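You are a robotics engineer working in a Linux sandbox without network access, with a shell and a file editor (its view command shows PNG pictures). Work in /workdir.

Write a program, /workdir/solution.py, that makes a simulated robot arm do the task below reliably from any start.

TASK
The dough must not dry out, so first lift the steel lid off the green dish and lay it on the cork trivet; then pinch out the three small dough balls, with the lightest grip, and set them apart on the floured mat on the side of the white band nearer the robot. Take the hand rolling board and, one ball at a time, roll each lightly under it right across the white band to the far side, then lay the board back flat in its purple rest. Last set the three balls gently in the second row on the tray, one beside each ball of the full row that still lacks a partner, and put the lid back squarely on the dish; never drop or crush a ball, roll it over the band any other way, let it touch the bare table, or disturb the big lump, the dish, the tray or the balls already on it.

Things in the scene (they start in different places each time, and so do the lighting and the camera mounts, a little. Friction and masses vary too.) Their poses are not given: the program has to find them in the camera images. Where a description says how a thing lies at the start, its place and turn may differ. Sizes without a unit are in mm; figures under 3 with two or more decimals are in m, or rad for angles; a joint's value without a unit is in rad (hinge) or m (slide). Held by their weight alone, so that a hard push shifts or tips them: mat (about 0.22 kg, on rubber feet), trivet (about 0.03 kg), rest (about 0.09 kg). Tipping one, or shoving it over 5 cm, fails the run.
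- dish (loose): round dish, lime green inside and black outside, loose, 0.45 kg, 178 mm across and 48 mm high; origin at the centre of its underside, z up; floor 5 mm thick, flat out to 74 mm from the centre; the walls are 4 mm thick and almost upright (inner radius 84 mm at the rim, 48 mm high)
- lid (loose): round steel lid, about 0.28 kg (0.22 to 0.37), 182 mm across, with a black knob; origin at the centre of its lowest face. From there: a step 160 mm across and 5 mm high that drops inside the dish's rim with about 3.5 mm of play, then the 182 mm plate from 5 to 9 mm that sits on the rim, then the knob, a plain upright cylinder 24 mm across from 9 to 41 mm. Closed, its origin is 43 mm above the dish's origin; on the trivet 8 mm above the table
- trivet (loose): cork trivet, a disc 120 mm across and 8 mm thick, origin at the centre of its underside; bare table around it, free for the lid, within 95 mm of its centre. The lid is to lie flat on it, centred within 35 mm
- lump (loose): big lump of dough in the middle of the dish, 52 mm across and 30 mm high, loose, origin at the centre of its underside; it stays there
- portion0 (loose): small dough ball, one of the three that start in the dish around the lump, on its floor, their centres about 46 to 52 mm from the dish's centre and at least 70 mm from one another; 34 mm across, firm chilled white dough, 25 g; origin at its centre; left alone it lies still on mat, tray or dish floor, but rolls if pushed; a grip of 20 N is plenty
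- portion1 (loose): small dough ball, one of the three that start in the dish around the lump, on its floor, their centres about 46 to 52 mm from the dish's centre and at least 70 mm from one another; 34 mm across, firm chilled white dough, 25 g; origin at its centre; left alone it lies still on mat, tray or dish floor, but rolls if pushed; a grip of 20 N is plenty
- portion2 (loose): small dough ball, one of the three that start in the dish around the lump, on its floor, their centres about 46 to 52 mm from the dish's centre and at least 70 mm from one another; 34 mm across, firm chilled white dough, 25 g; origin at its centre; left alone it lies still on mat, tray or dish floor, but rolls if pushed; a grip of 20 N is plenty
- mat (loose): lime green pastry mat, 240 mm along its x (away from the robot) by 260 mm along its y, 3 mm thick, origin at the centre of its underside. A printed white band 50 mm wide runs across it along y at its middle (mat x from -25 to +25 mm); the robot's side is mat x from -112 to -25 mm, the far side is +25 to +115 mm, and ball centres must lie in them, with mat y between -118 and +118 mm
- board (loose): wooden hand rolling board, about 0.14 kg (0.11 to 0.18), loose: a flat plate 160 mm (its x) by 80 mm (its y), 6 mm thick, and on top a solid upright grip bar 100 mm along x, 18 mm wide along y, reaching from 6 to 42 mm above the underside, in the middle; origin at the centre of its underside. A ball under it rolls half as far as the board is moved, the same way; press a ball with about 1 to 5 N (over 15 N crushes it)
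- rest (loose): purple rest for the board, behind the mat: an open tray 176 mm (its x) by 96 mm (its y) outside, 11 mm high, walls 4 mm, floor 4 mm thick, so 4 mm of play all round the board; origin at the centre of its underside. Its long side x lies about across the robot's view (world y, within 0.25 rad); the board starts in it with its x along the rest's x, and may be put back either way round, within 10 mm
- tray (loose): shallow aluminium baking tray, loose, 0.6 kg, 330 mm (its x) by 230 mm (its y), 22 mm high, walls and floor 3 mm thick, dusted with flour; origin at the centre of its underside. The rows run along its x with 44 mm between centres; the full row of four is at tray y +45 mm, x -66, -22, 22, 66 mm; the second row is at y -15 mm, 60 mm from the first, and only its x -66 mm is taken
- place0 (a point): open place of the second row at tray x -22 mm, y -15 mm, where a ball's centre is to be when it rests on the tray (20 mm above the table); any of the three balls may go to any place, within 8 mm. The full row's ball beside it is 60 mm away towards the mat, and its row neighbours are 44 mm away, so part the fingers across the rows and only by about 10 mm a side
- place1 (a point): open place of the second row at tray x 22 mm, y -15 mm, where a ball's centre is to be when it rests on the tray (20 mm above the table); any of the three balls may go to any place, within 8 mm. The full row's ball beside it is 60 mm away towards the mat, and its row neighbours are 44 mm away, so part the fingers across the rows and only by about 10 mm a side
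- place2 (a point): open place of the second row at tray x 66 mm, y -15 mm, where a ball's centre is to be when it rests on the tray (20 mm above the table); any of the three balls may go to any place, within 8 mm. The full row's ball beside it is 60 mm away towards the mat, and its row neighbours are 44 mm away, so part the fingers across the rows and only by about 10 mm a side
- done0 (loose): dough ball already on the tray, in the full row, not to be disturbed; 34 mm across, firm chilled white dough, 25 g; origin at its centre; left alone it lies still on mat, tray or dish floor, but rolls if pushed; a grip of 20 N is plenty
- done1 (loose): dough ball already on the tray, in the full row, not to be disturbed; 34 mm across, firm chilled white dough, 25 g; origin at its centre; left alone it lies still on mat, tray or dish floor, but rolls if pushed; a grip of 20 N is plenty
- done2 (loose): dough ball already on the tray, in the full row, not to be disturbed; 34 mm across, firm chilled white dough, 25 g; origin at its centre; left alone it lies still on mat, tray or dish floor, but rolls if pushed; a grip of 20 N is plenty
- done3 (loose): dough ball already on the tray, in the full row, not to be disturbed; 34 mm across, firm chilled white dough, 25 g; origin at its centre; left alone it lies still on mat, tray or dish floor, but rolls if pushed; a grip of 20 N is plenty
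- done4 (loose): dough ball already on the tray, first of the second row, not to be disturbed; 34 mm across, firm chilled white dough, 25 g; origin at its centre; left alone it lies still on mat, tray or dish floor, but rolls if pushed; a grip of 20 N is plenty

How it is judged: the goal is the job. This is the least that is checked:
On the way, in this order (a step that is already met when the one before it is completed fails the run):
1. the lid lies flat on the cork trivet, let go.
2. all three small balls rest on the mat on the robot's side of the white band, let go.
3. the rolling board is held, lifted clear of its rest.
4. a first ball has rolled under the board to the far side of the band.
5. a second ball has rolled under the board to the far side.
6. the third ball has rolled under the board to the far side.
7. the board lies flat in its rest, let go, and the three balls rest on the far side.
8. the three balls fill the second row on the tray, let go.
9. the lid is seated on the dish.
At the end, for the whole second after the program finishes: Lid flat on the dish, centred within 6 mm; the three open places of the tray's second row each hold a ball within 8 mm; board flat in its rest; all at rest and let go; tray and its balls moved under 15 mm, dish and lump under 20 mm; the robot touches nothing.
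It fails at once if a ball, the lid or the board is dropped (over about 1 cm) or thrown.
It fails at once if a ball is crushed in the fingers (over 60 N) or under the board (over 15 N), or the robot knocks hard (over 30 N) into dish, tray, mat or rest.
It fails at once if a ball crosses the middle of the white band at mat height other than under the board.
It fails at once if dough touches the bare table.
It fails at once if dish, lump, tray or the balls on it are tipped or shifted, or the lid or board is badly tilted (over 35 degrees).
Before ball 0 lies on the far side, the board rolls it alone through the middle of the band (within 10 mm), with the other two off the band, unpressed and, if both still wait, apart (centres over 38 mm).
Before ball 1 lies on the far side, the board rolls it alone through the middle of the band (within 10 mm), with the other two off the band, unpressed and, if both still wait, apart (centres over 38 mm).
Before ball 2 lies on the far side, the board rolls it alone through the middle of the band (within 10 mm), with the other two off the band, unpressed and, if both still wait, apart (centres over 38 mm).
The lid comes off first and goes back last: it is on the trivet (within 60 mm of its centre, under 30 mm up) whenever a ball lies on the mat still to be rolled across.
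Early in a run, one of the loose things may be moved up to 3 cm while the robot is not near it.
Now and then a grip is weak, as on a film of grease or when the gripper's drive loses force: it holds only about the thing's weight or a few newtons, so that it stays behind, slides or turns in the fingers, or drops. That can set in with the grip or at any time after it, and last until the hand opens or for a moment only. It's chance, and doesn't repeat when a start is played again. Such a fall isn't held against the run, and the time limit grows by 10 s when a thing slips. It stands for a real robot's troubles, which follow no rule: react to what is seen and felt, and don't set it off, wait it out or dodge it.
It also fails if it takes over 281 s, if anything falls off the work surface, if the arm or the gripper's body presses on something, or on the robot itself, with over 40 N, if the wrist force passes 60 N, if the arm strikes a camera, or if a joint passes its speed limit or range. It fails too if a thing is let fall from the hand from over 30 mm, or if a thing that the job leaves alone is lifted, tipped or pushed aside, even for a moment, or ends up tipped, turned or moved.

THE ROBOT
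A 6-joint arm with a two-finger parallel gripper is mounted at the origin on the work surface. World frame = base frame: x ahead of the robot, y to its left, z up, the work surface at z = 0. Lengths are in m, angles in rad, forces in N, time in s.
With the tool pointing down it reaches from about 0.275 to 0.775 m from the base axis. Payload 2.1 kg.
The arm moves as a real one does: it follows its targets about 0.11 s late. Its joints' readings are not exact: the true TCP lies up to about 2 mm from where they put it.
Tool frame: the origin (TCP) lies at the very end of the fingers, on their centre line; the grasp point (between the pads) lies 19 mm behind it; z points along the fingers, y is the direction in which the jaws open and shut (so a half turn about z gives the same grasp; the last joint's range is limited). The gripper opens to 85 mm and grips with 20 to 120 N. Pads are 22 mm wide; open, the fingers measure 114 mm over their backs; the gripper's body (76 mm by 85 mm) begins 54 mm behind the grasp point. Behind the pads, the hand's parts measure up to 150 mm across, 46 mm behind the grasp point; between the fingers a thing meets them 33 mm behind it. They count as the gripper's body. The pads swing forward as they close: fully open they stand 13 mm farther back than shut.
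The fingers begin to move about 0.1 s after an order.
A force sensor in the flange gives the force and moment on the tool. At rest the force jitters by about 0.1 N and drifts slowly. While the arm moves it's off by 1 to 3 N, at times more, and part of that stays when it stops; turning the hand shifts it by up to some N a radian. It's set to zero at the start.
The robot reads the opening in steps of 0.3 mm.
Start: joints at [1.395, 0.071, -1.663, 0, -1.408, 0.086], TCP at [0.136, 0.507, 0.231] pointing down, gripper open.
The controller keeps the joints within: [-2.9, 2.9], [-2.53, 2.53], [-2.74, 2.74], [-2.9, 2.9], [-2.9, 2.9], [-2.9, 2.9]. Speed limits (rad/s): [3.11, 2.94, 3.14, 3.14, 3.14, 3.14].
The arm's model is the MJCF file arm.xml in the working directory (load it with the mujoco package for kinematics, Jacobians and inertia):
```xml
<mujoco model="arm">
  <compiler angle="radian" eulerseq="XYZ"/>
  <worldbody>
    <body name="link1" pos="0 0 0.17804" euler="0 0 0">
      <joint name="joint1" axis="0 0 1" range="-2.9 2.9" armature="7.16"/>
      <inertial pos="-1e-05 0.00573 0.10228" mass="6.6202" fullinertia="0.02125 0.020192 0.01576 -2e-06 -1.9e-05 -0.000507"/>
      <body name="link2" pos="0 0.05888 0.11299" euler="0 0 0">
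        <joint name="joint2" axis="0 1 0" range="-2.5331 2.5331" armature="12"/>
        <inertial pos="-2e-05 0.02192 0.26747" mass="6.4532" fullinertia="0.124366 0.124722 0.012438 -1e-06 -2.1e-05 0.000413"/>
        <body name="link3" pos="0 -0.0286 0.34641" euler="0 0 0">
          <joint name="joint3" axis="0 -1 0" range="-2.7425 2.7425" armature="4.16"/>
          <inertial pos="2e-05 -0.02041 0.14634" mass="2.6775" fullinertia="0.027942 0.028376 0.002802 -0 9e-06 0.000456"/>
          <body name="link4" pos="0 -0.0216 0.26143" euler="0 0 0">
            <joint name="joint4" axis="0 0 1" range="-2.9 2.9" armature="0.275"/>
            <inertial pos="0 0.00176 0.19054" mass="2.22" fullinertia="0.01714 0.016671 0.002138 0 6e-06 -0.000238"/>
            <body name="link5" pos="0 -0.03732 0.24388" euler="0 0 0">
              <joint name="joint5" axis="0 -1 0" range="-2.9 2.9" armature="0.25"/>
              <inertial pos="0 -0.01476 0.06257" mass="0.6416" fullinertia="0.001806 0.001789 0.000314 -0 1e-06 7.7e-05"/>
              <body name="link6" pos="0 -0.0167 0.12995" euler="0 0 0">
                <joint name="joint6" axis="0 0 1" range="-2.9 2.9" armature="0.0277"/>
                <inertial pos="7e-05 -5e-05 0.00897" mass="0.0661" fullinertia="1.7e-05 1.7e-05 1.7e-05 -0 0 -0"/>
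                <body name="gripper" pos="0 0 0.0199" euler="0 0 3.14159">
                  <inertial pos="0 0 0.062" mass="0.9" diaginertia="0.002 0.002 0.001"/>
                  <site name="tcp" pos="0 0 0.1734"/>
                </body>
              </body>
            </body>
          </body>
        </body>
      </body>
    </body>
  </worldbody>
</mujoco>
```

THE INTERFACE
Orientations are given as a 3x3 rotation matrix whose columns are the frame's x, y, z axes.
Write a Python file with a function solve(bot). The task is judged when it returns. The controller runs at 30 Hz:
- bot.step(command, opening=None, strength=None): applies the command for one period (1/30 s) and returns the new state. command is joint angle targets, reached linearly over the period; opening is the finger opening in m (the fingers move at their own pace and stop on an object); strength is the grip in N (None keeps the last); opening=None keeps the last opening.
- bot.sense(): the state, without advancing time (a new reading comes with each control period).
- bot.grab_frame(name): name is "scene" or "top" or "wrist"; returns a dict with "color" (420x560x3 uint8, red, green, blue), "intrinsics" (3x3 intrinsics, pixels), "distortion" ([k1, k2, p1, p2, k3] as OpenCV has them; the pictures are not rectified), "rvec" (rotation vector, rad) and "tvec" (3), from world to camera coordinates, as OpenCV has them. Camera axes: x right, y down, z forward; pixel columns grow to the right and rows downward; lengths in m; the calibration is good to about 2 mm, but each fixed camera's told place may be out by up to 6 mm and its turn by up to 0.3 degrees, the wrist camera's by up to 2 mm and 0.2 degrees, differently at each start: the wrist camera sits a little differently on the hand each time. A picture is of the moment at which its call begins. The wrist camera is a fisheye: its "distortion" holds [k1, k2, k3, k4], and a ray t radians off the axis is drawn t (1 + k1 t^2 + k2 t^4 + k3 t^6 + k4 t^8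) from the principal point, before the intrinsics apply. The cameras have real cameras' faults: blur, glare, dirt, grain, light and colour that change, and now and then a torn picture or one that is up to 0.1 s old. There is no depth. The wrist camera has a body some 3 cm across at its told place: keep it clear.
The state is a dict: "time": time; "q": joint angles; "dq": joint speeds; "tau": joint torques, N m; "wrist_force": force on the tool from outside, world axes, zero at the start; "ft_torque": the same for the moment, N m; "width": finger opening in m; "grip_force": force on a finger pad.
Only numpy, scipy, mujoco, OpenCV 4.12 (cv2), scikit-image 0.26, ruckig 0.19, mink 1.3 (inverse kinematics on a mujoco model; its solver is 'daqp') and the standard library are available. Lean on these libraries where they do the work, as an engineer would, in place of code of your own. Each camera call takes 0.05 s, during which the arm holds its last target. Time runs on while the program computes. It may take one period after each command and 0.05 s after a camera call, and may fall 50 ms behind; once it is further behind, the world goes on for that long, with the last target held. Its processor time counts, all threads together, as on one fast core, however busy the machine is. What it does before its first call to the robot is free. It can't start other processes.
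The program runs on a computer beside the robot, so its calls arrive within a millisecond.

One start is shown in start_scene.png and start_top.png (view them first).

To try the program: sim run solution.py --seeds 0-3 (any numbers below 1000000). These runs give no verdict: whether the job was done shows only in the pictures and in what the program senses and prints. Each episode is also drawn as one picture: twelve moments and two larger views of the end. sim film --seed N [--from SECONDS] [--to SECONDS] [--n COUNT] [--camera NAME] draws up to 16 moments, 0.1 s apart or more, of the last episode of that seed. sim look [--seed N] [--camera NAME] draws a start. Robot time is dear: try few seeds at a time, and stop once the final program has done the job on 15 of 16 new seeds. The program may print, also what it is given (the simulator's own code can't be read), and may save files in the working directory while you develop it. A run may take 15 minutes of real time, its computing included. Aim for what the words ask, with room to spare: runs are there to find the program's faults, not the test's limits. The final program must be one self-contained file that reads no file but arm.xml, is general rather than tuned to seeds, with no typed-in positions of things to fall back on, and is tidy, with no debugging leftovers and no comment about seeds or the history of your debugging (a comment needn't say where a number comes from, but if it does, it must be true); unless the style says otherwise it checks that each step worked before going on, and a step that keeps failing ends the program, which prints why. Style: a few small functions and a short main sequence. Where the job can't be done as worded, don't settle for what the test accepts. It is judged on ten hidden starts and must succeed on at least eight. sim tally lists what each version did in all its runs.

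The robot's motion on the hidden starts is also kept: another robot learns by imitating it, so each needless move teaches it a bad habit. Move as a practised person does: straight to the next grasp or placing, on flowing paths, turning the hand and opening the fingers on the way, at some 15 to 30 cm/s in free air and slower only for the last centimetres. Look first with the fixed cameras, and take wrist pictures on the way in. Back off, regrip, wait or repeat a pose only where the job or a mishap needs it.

View /workdir/start_scene.png

View /workdir/start_top.png

```bash
cd /workdir; ls -la; cat arm.xml; sim --help; which sim; nproc; python -V
```

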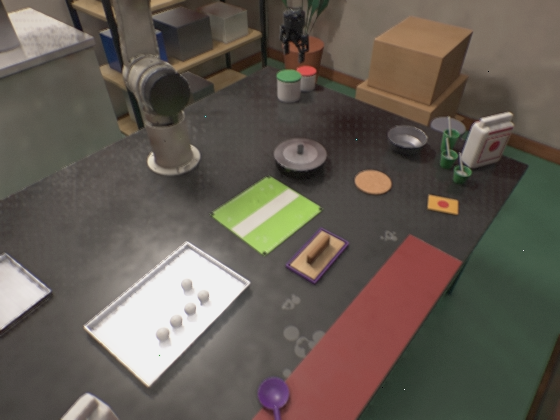

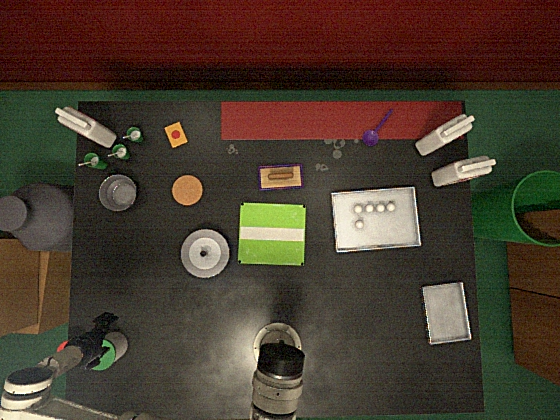

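```text
total 772
drwxr-xr-x  3 agent agent   4096 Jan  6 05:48 .
drwxr-xr-x 23 root  root    4096 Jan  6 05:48 ..
-rw-r--r--  1 agent agent   2074 Jan  1  1970 arm.xml
drwxr-xr-x  2 agent agent   4096 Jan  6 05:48 pics
-rw-r--r--  1 agent agent 298523 Jan  1  1970 start_scene.png
-rw-r--r--  1 agent agent 472007 Jan  1  1970 start_top.png
<mujoco model="arm">
  <compiler angle="radian" eulerseq="XYZ"/>
  <worldbody>
    <body name="link1" pos="0 0 0.17804" euler="0 0 0">
      <joint name="joint1" axis="0 0 1" range="-2.9 2.9" armature="7.16"/>
      <inertial pos="-1e-05 0.00573 0.10228" mass="6.6202" fullinertia="0.02125 0.020192 0.01576 -2e-06 -1.9e-05 -0.000507"/>
      <body name="link2" pos="0 0.05888 0.11299" euler="0 0 0">
        <joint name="joint2" axis="0 1 0" range="-2.5331 2.5331" armature="12"/>
        <inertial pos="-2e-05 0.02192 0.26747" mass="6.4532" fullinertia="0.124366 0.124722 0.012438 -1e-06 -2.1e-05 0.000413"/>
        <body name="link3" pos="0 -0.0286 0.34641" euler="0 0 0">
          <joint name="joint3" axis="0 -1 0" range="-2.7425 2.7425" armature="4.16"/>
          <inertial pos="2e-05 -0.02041 0.14634" mass="2.6775" fullinertia="0.027942 0.028376 0.002802 -0 9e-06 0.000456"/>
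          <body name="link4" pos="0 -0.0216 0.26143" euler="0 0 0">
            <joint name="joint4" axis="0 0 1" range="-2.9 2.9" armature="0.275"/>
            <inertial pos="0 0.00176 0.19054" mass="2.22" fullinertia="0.01714 0.016671 0.002138 0 6e-06 -0.000238"/>
            <body name="link5" pos="0 -0.03732 0.24388" euler="0 0 0">
              <joint name="joint5" axis="0 -1 0" range="-2.9 2.9" armature="0.25"/>
              <inertial pos="0 -0.01476 0.06257" mass="0.6416" fullinertia="0.001806 0.001789 0.000314 -0 1e-06 7.7e-05"/>
              <body name="link6" pos="0 -0.0167 0.12995" euler="0 0 0">
                <joint name="joint6" axis="0 0 1" range="-2.9 2.9" armature="0.0277"/>
                <inertial pos="7e-05 -5e-05 0.00897" mass="0.0661" fullinertia="1.7e-05 1.7e-05 1.7e-05 -0 0 -0"/>
                <body name="gripper" pos="0 0 0.0199" euler="0 0 3.14159">
                  <inertial pos="0 0 0.062" mass="0.9" diaginertia="0.002 0.002 0.001"/>
                  <site name="tcp" pos="0 0 0.1734"/>
                </body>
              </body>
            </body>
          </body>
        </body>
      </body>
    </body>
  </worldbody>
</mujoco>usage: sim [-h] {run,look,film,tally} ...

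positional arguments:
  {run,look,film,tally}

options:
  -h, --help            show this help message and exit
/bin/sim
4
Python 3.13.15
```

```bash
cd /workdir; for c in run look film tally; do sim $c --help; done; ls pics; sim tally
```

```text
usage: sim run [-h] [--seeds SEEDS] [--film] program

positional arguments:
  program

options:
  -h, --help     show this help message and exit
  --seeds SEEDS
  --film
usage: sim look [-h] [--seed SEED] [--camera CAMERA]

options:
  -h, --help       show this help message and exit
  --seed SEED
  --camera CAMERA
usage: sim film [-h] [--seed SEED] [--from START] [--to STOP] [--n N]
                [--camera CAMERA]

options:
  -h, --help       show this help message and exit
  --seed SEED
  --from START
  --to STOP
  --n N
  --camera CAMERA
usage: sim tally [-h] [program]

positional arguments:
  program

options:
  -h, --help  show this help message and exit
no runs yet
```

```bash
cd /workdir; time sim look --seed 1; sim look --seed 1 --camera top;  sim look --seed 1 --camera wrist; ls -la pics
```

```text
picture: /workdir/pics/look_1.png
picture: /workdir/pics/look_2.png
picture: /workdir/pics/look_3.png
total 972
drwxr-xr-x 2 agent agent   4096 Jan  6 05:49 .
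drwxr-xr-x 3 agent agent   4096 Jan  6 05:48 ..
-rw-r--r-- 1 agent agent 301924 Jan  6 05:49 look_1.png
-rw-r--r-- 1 agent agent 323934 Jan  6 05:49 look_2.png
-rw-r--r-- 1 agent agent 355755 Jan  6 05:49 look_3.png

real	0m6.726s
user	0m0.043s
sys	0m0.011s
```

View /workdir/pics/look_1.png

View /workdir/pics/look_2.png

View /workdir/pics/look_3.png

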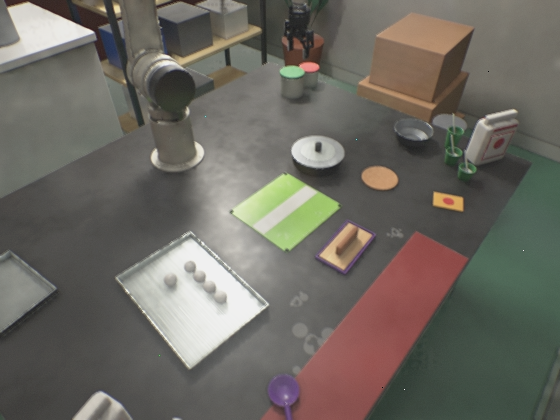

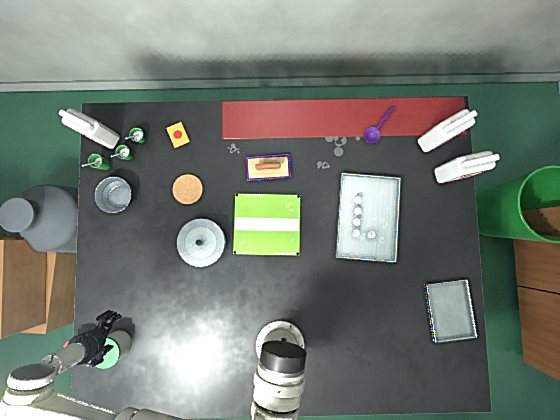

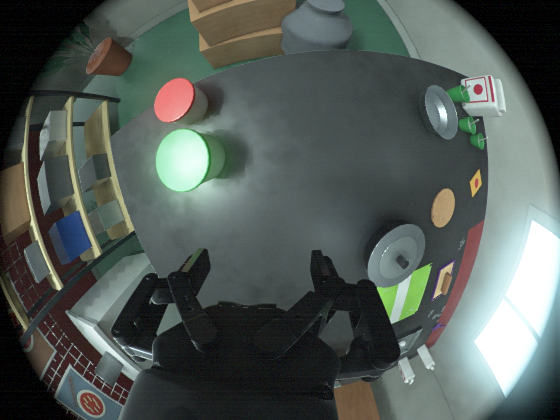

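```bash
cd /workdir; for s in 2 3 4 5 6 7 8 9 10 11 12 13; do sim look --seed $s --camera top; done >/dev/null; ls pics; python -c "
import cv2,numpy as np
im=[cv2.imread(f'pics/look_{i}.png') for i in range(4,16)]
im=[cv2.resize(i[80:380,70:490],None,fx=1.15,fy=1.15) for i in im]
cv2.imwrite('m.png',np.vstack([np.hstack(im[i*4:i*4+4]) for i in range(3)]))"
```

View /workdir/m.png

```text
look_1.png
look_10.png
look_11.png
look_12.png
look_13.png
look_14.png
look_15.png
look_2.png
look_3.png
look_4.png
look_5.png
look_6.png
look_7.png
look_8.png
look_9.png
```

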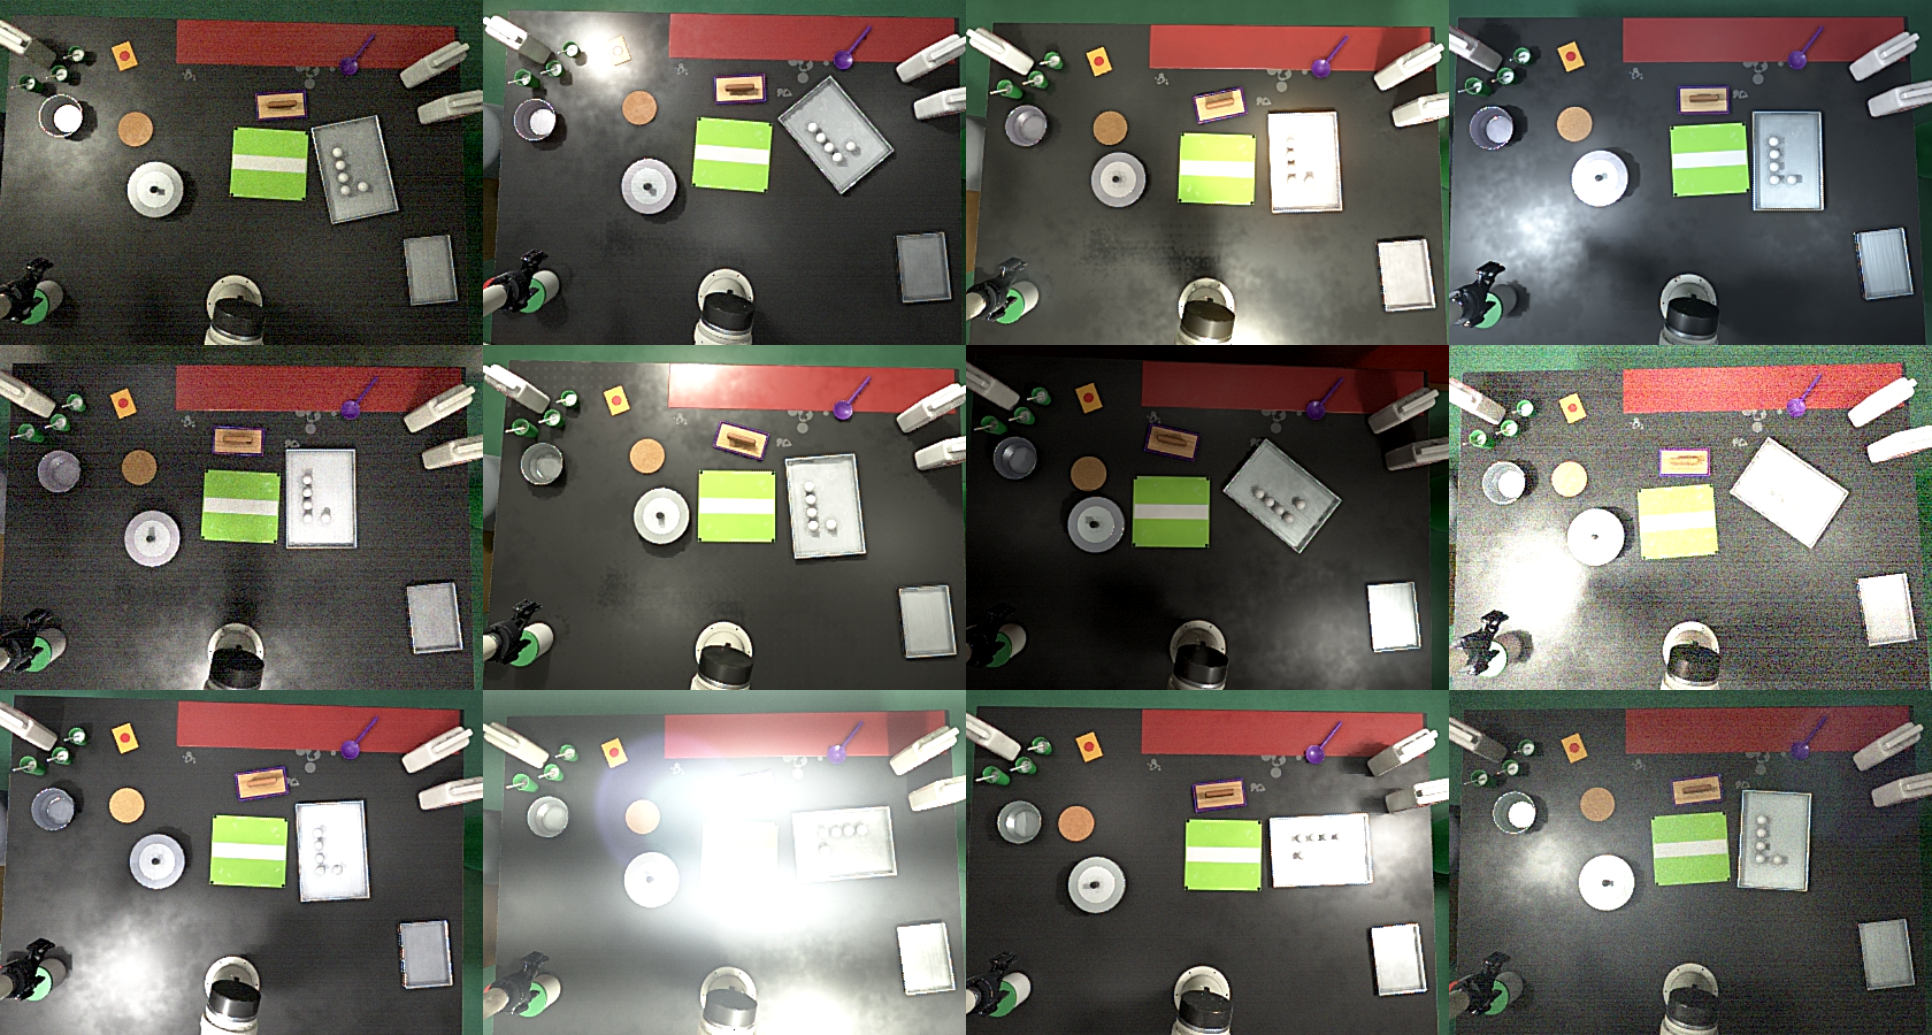

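```bash
cd /workdir; mkdir -p data dev; cat > dev/probe.py <<'E'
import numpy as np, mujoco, pickle, time, os
from scipy.spatial.transform import Rotation as Ro
m=mujoco.MjModel.from_xml_path('arm.xml'); d=mujoco.MjData(m)
def fk(q):
    d.qpos[:]=q; mujoco.mj_kinematics(m,d); mujoco.mj_comPos(m,d)
    return d.site_xpos[0].copy(), d.site_xmat[0].reshape(3,3).copy()
def ik(p,R,q):
    q=np.array(q,float)
    for i in range(30):
        a,B=fk(q); e=np.r_[p-a,Ro.from_matrix(R@B.T).as_rotvec()]
        if np.abs(e).max()<1e-6: break
        J=np.zeros((6,6)); mujoco.mj_jacSite(m,d,J[:3],J[3:],0)
        q+=np.linalg.solve(J,e)
    return q
def down(y):
    c,s=np.cos(y),np.sin(y); return np.array([[c,s,0],[s,-c,0],[0,0,-1.]])
def solve(bot):
    log=[];st=[]
    def snap(n):
        s=bot.sense(); f=bot.grab_frame(n); log.append((n,s,f))
    for i in range(3):
        snap('top');snap('scene')
    snap('wrist')
    q=np.array(bot.sense()['q']); p,R=fk(q); y=np.arctan2(R[1,0],R[0,0]); print(p,R,y)
    cur=np.r_[p,y]
    for tgt in ([.36,.28,.16,y-.8],[.45,0,.16,y-1.3],[.5,-.33,.14,y-1.6]):
        tgt=np.array(tgt); n=45
        for k in range(1,n+1):
            u=k/n; u=u**3*(10-15*u+6*u*u); c=cur+(tgt-cur)*u
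            q=ik(c[:3],down(c[3]),q); s=bot.step(q); st.append((q,s))
            if k==25: snap('wrist')
        for k in range(8): s=bot.step(q); st.append((q,s))
        cur=tgt; snap('wrist');snap('wrist'); snap('top'); snap('scene')
    n=len(os.listdir('data'))
    pickle.dump((log,st),open(f'data/p{n:02d}.pkl','wb')); print('saved',n)
E
time sim run dev/probe.py --seeds 9; ls data
```

```text
seed 9: ran (7.7 s)
  peaks (forces smoothed over 0.04 s; joint_speed as a share of its limit): {'wrist_N': 2.14, 'joint_speed': 0.27}
  printed:
    [0.13581395 0.50693618 0.23104403] [[ 2.58832933e-01  9.65922094e-01 -1.47224798e-04]
     [ 9.65921989e-01 -2.58832974e-01 -4.50791244e-04]
     [-4.73535854e-04 -2.55280493e-05 -9.99999888e-01]] 1.3089825308389764
    saved 0
seed 9 drawn, picture: /workdir/pics/film_1_9.png
1 run
p00.pkl

real	0m32.904s
user	0m0.032s
sys	0m0.020s
```

```bash
cd /workdir; cat > dev/show.py <<'E'
import pickle,sys,cv2,numpy as np
log,st=pickle.load(open(sys.argv[1],'rb'))
idx=[int(a) for a in sys.argv[2].split(',')]
im=[log[i][2]['color'][:,:,::-1] for i in idx]
while len(im)%3: im.append(im[0]*0)
cv2.imwrite('m.png',np.vstack([np.hstack(im[i:i+3]) for i in range(0,len(im),3)]))
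E
python dev/show.py data/p00.pkl 0,1,7,8,12,13,17,18,20
python - <<'E'
import pickle,numpy as np,cv2,sys
sys.path.insert(0,'dev'); from probe import *
np.set_printoptions(precision=4,suppress=True,linewidth=150)
log,st=pickle.load(open('data/p00.pkl','rb'))
for i,(n,s,f) in enumerate(log):
    R=cv2.Rodrigues(np.array(f['rvec']))[0]; c=-R.T@np.ravel(f['tvec'])
    if n=='wrist':
        p,T=fk(s['q']); print(i,n,round(s['time'],3),c,T.T@(c-p),Ro.from_matrix(T.T@R.T).as_rotvec())
    elif i<2: print(i,n,c,f['intrinsics'],f['distortion'])
f=log[6][2];print(f['intrinsics'],f['distortion'],f.keys()); print(log[0][1])
for q,s in st[::6]: print(round(s['time'],2),(fk(s['q'])[0]-fk(q)[0])*1e3,s['wrist_force'],s['ft_torque'])
E
```

View /workdir/m.png

```text
0 top [ 0.4142 -0.0149  1.2205] [[305.6783   0.     282.895 ]
 [  0.     305.6783 212.9883]
 [  0.       0.       1.    ]] [0. 0. 0. 0. 0.]
1 scene [ 1.0403 -0.6268  0.8866] [[403.4275   0.     281.775 ]
 [  0.     403.2992 209.2258]
 [  0.       0.       1.    ]] [ 0.0076 -0.0499 -0.0001 -0.0005  0.0331]
6 wrist 0.3 [0.1721 0.5813 0.374 ] [ 0.0812  0.0158 -0.143 ] [-0.2518 -0.2511  1.5563]
7 wrist 1.183 [0.3044 0.4538 0.3409] [ 0.0812  0.0158 -0.143 ] [-0.2518 -0.2511  1.5563]
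8 wrist 2.167 [0.4382 0.3059 0.303 ] [ 0.0812  0.0158 -0.1429] [-0.2518 -0.2512  1.5563]
9 wrist 2.217 [0.4382 0.306  0.303 ] [ 0.0812  0.0158 -0.143 ] [-0.2518 -0.2512  1.5563]
12 wrist 3.2 [0.4859 0.1529 0.3038] [ 0.0812  0.0158 -0.143 ] [-0.2518 -0.2511  1.5563]
13 wrist 4.183 [ 0.5312 -0.0148  0.3032] [ 0.0812  0.0158 -0.1429] [-0.2518 -0.2512  1.5563]
14 wrist 4.233 [ 0.5312 -0.0148  0.3032] [ 0.0812  0.0158 -0.143 ] [-0.2518 -0.2511  1.5563]
17 wrist 5.217 [ 0.5524 -0.1842  0.2942] [ 0.0812  0.0158 -0.143 ] [-0.2518 -0.2511  1.5563]
18 wrist 6.2 [ 0.5732 -0.3682  0.283 ] [ 0.0812  0.0158 -0.143 ] [-0.2518 -0.2511  1.5563]
19 wrist 6.25 [ 0.5732 -0.3682  0.283 ] [ 0.0812  0.0158 -0.143 ] [-0.2519 -0.2511  1.5562]
[[187.1712   0.     279.0712]
 [  0.     187.4863 213.595 ]
 [  0.       0.       1.    ]] [-0.0185 -0.0069  0.0015 -0.0001] dict_keys(['color', 'intrinsics', 'distortion', 'rvec', 'tvec'])
{'time': 0.0, 'q': array([ 1.3955,  0.0706, -1.6637,  0.0001, -1.4077,  0.0865]), 'dq': array([-0.0004, -0.0005,  0.0003,  0.0001, -0.0004, -0.0004]), 'tau': array([ -0.003 , -27.8092,  21.3897,  -0.8717,  -0.0502,   0.0652]), 'wrist_force': array([0., 0., 0.]), 'ft_torque': array([ 0.0012, -0.0029, -0.0028]), 'grip_force': 0.0, 'width': 0.085316}
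0.38 [-0.0309  0.0281  0.0162] [-0.2359 -0.1619 -0.0425] [ 0.0068 -0.0005  0.0017]
0.58 [-5.3298  5.1495  1.5419] [-1.5512  0.7098  0.087 ] [ 0.0268  0.0155 -0.0163]
0.78 [-16.1209  15.976    4.5383] [-1.436   1.0928 -0.2207] [ 0.0421  0.0321 -0.009 ]
0.98 [-25.2248  25.5036   8.056 ] [ 0.377  -0.45   -0.4206] [0.0364 0.0065 0.0058]
1.18 [-27.9795  28.5561   9.6198] [-1.4838  0.1607 -0.0988] [ 0.0122 -0.0133 -0.0058]
1.43 [-23.1394  23.769    8.1774] [-2.3675 -1.4156 -0.235 ] [ 0.0279 -0.0158  0.0282]
1.63 [-12.5274  12.413    5.3436] [-1.5814 -3.0457 -0.3391] [-0.024  -0.0697  0.048 ]
1.83 [-2.441   1.6655  1.4352] [-1.0624 -3.9214 -0.6825] [-0.0181 -0.0531  0.0606]
2.03 [-0.5099 -0.2643 -0.1673] [-2.6403 -2.1421 -0.6363] [ 0.0133 -0.027   0.053 ]
2.43 [-0.3407  0.4586 -0.0143] [-3.0308 -2.0658 -0.8271] [ 0.0152 -0.0307  0.0574]
2.63 [-2.606   8.9518 -0.1081] [-1.859  -1.4373  0.1245] [ 0.0548 -0.0217  0.0459]
2.83 [-6.9463 22.4827 -0.2397] [-3.0191 -1.4958 -0.2179] [ 0.05   -0.0065  0.0472]
3.03 [-10.0493  33.2301   0.2678] [-3.244  -1.9534 -0.0519] [ 0.0439 -0.0276  0.0569]
3.28 [-5.7034 19.9169  0.7271] [-1.8257 -4.4885 -0.3735] [-0.1498 -0.093   0.0734]
3.48 [-9.098  27.3623  0.6078] [-4.8376 -3.262  -1.5203] [ 0.0018 -0.042   0.0846]
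3.68 [-5.0339 12.7034  0.1029] [-4.4321 -3.6748 -1.1195] [-0.0326 -0.0565  0.086 ]
3.88 [-1.2074  1.2246 -0.1257] [-3.4255 -3.1025 -0.7009] [-0.0187 -0.0487  0.09  ]
4.08 [-0.2162  0.1348  0.143 ] [-3.3269 -1.8071 -0.3725] [ 0.0061 -0.0382  0.0781]
4.48 [-0.1446  1.114   0.0948] [-4.1547 -1.7287 -0.5304] [ 0.0147 -0.0437  0.0764]
4.68 [-1.7368 12.7849  0.9362] [-3.7701 -2.3668 -0.2227] [ 0.0608 -0.0328  0.0994]
4.88 [-3.988  29.0624  2.1512] [-4.0373 -1.3747  0.5273] [ 0.065  -0.02    0.0881]
5.08 [-5.5249 40.1298  3.1726] [-4.1063 -1.1672 -0.3188] [ 0.039  -0.0251  0.0773]
5.33 [-5.1212 27.6     0.7776] [-4.4439 -3.449  -1.5064] [-0.0219 -0.0313  0.0985]
5.53 [-4.0231 29.6539  2.5485] [-4.9865 -3.0162  0.8565] [-0.0233 -0.0598  0.1044]
5.73 [-2.8806 12.3653 -0.6569] [-4.3202 -4.589  -0.5525] [-0.0503 -0.0531  0.0954]
5.93 [-0.8533  0.7649 -0.9799] [-5.4316 -2.8491 -0.8266] [-0.0332 -0.0542  0.106 ]
6.13 [-0.1351  0.2097 -0.0807] [-5.541  -1.8462 -0.7401] [ 0.0083 -0.0443  0.1113]
```

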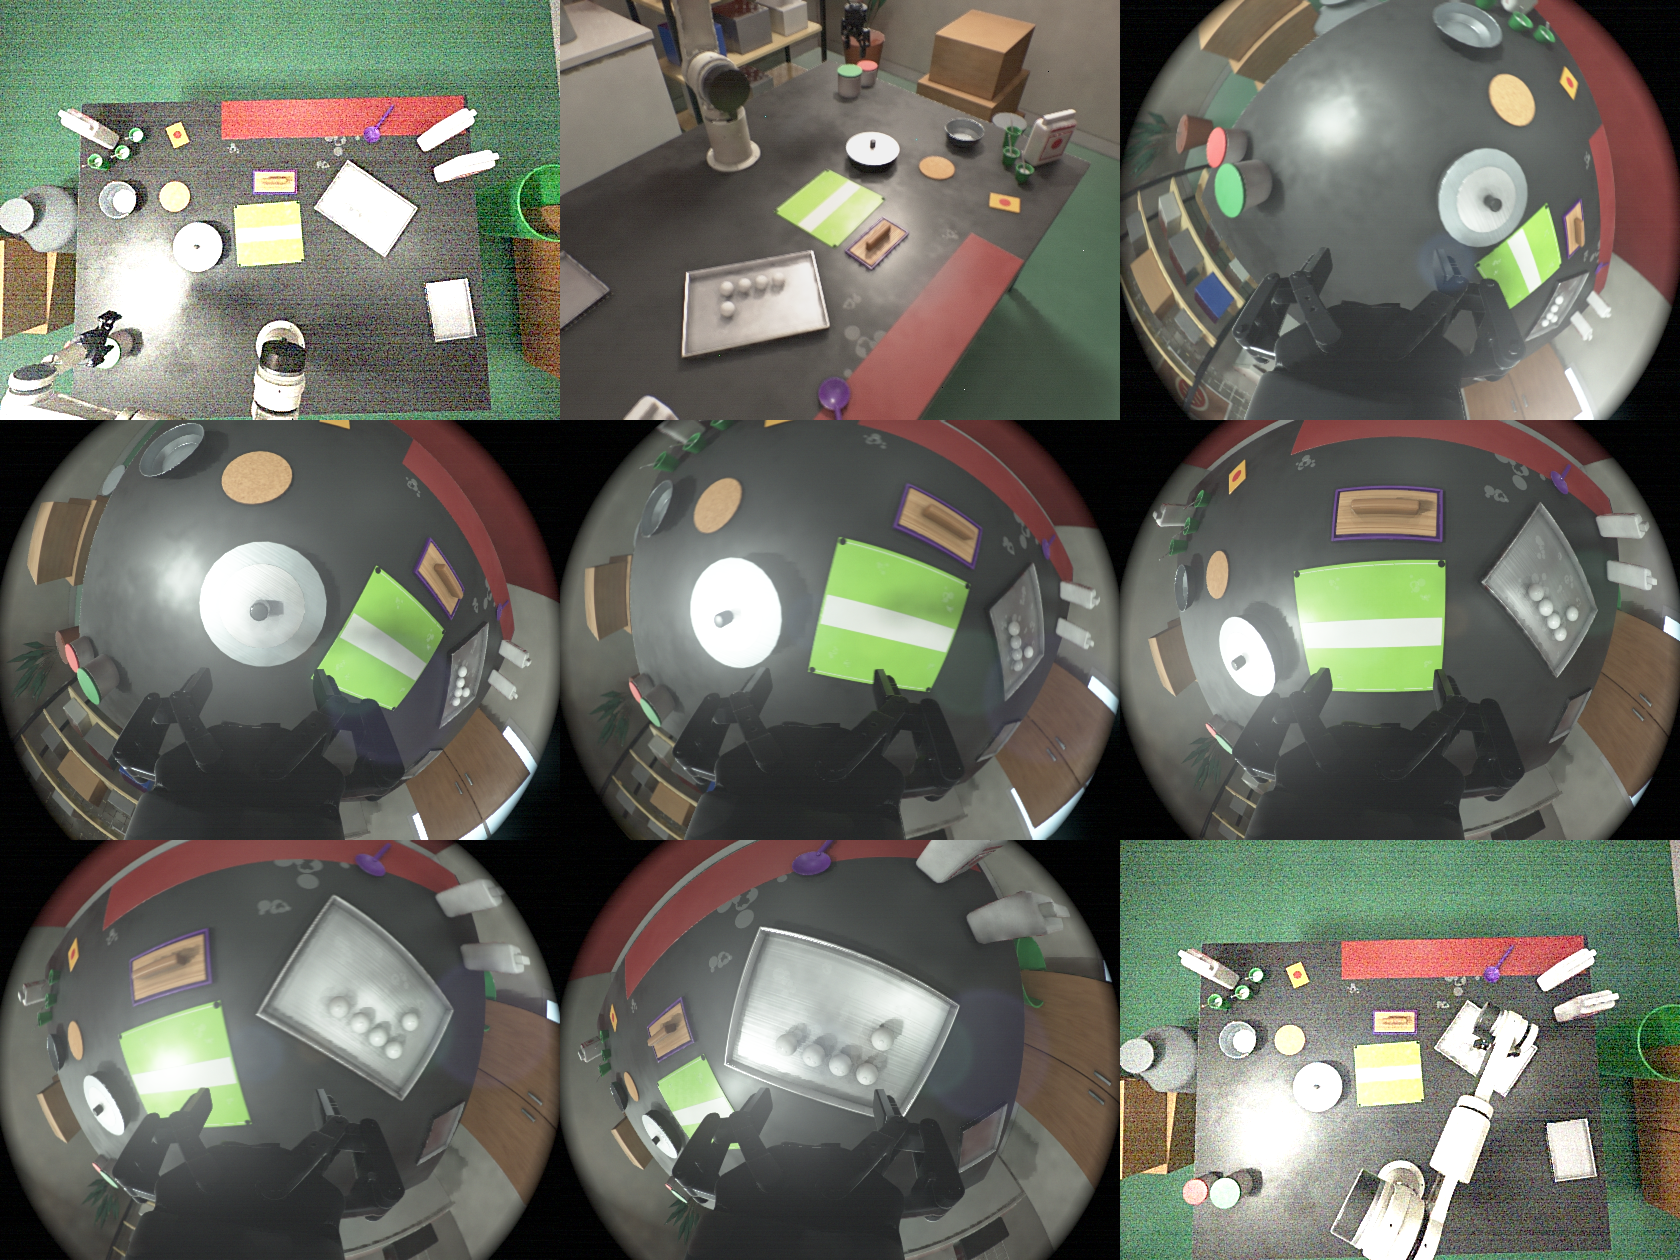

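```bash
cd /workdir; cat > dev/still.py <<'E'
import numpy as np, pickle
def solve(bot):
    log=[]
    for n in ('top','scene','top','scene','wrist'):
        s=bot.sense(); log.append((n,s,bot.grab_frame(n)))
    tag='%05d'%(int(abs(np.ravel(log[0][2]['tvec'])[0])*1e8)%100000)
    pickle.dump((log,[]),open(f'data/t{tag}.pkl','wb')); print('TAG',tag)
E
time sim run dev/still.py --seeds 0-15 > o.txt; grep -E "^seed.*ran|TAG" o.txt | paste - - | awk '{gsub(":","",$2); print "mv data/t"$NF".pkl data/s"$2".pkl"}' | sh; ls data
python - <<'E'
import pickle,cv2,numpy as np
im=[cv2.resize(pickle.load(open(f'data/s{i}.pkl','rb'))[0][1][2]['color'][90:400,60:480,::-1],None,fx=1.1,fy=1.1) for i in range(16)]
cv2.imwrite('m.png',np.vstack([np.hstack(im[i:i+4]) for i in range(0,16,4)]))
E
```

View /workdir/m.png

```text
p00.pkl
s0.pkl
s1.pkl
s10.pkl
s11.pkl
s12.pkl
s13.pkl
s14.pkl
s15.pkl
s2.pkl
s3.pkl
s4.pkl
s5.pkl
s6.pkl
s7.pkl
s8.pkl
s9.pkl

real	0m41.855s
user	0m0.038s
sys	0m0.012s
```

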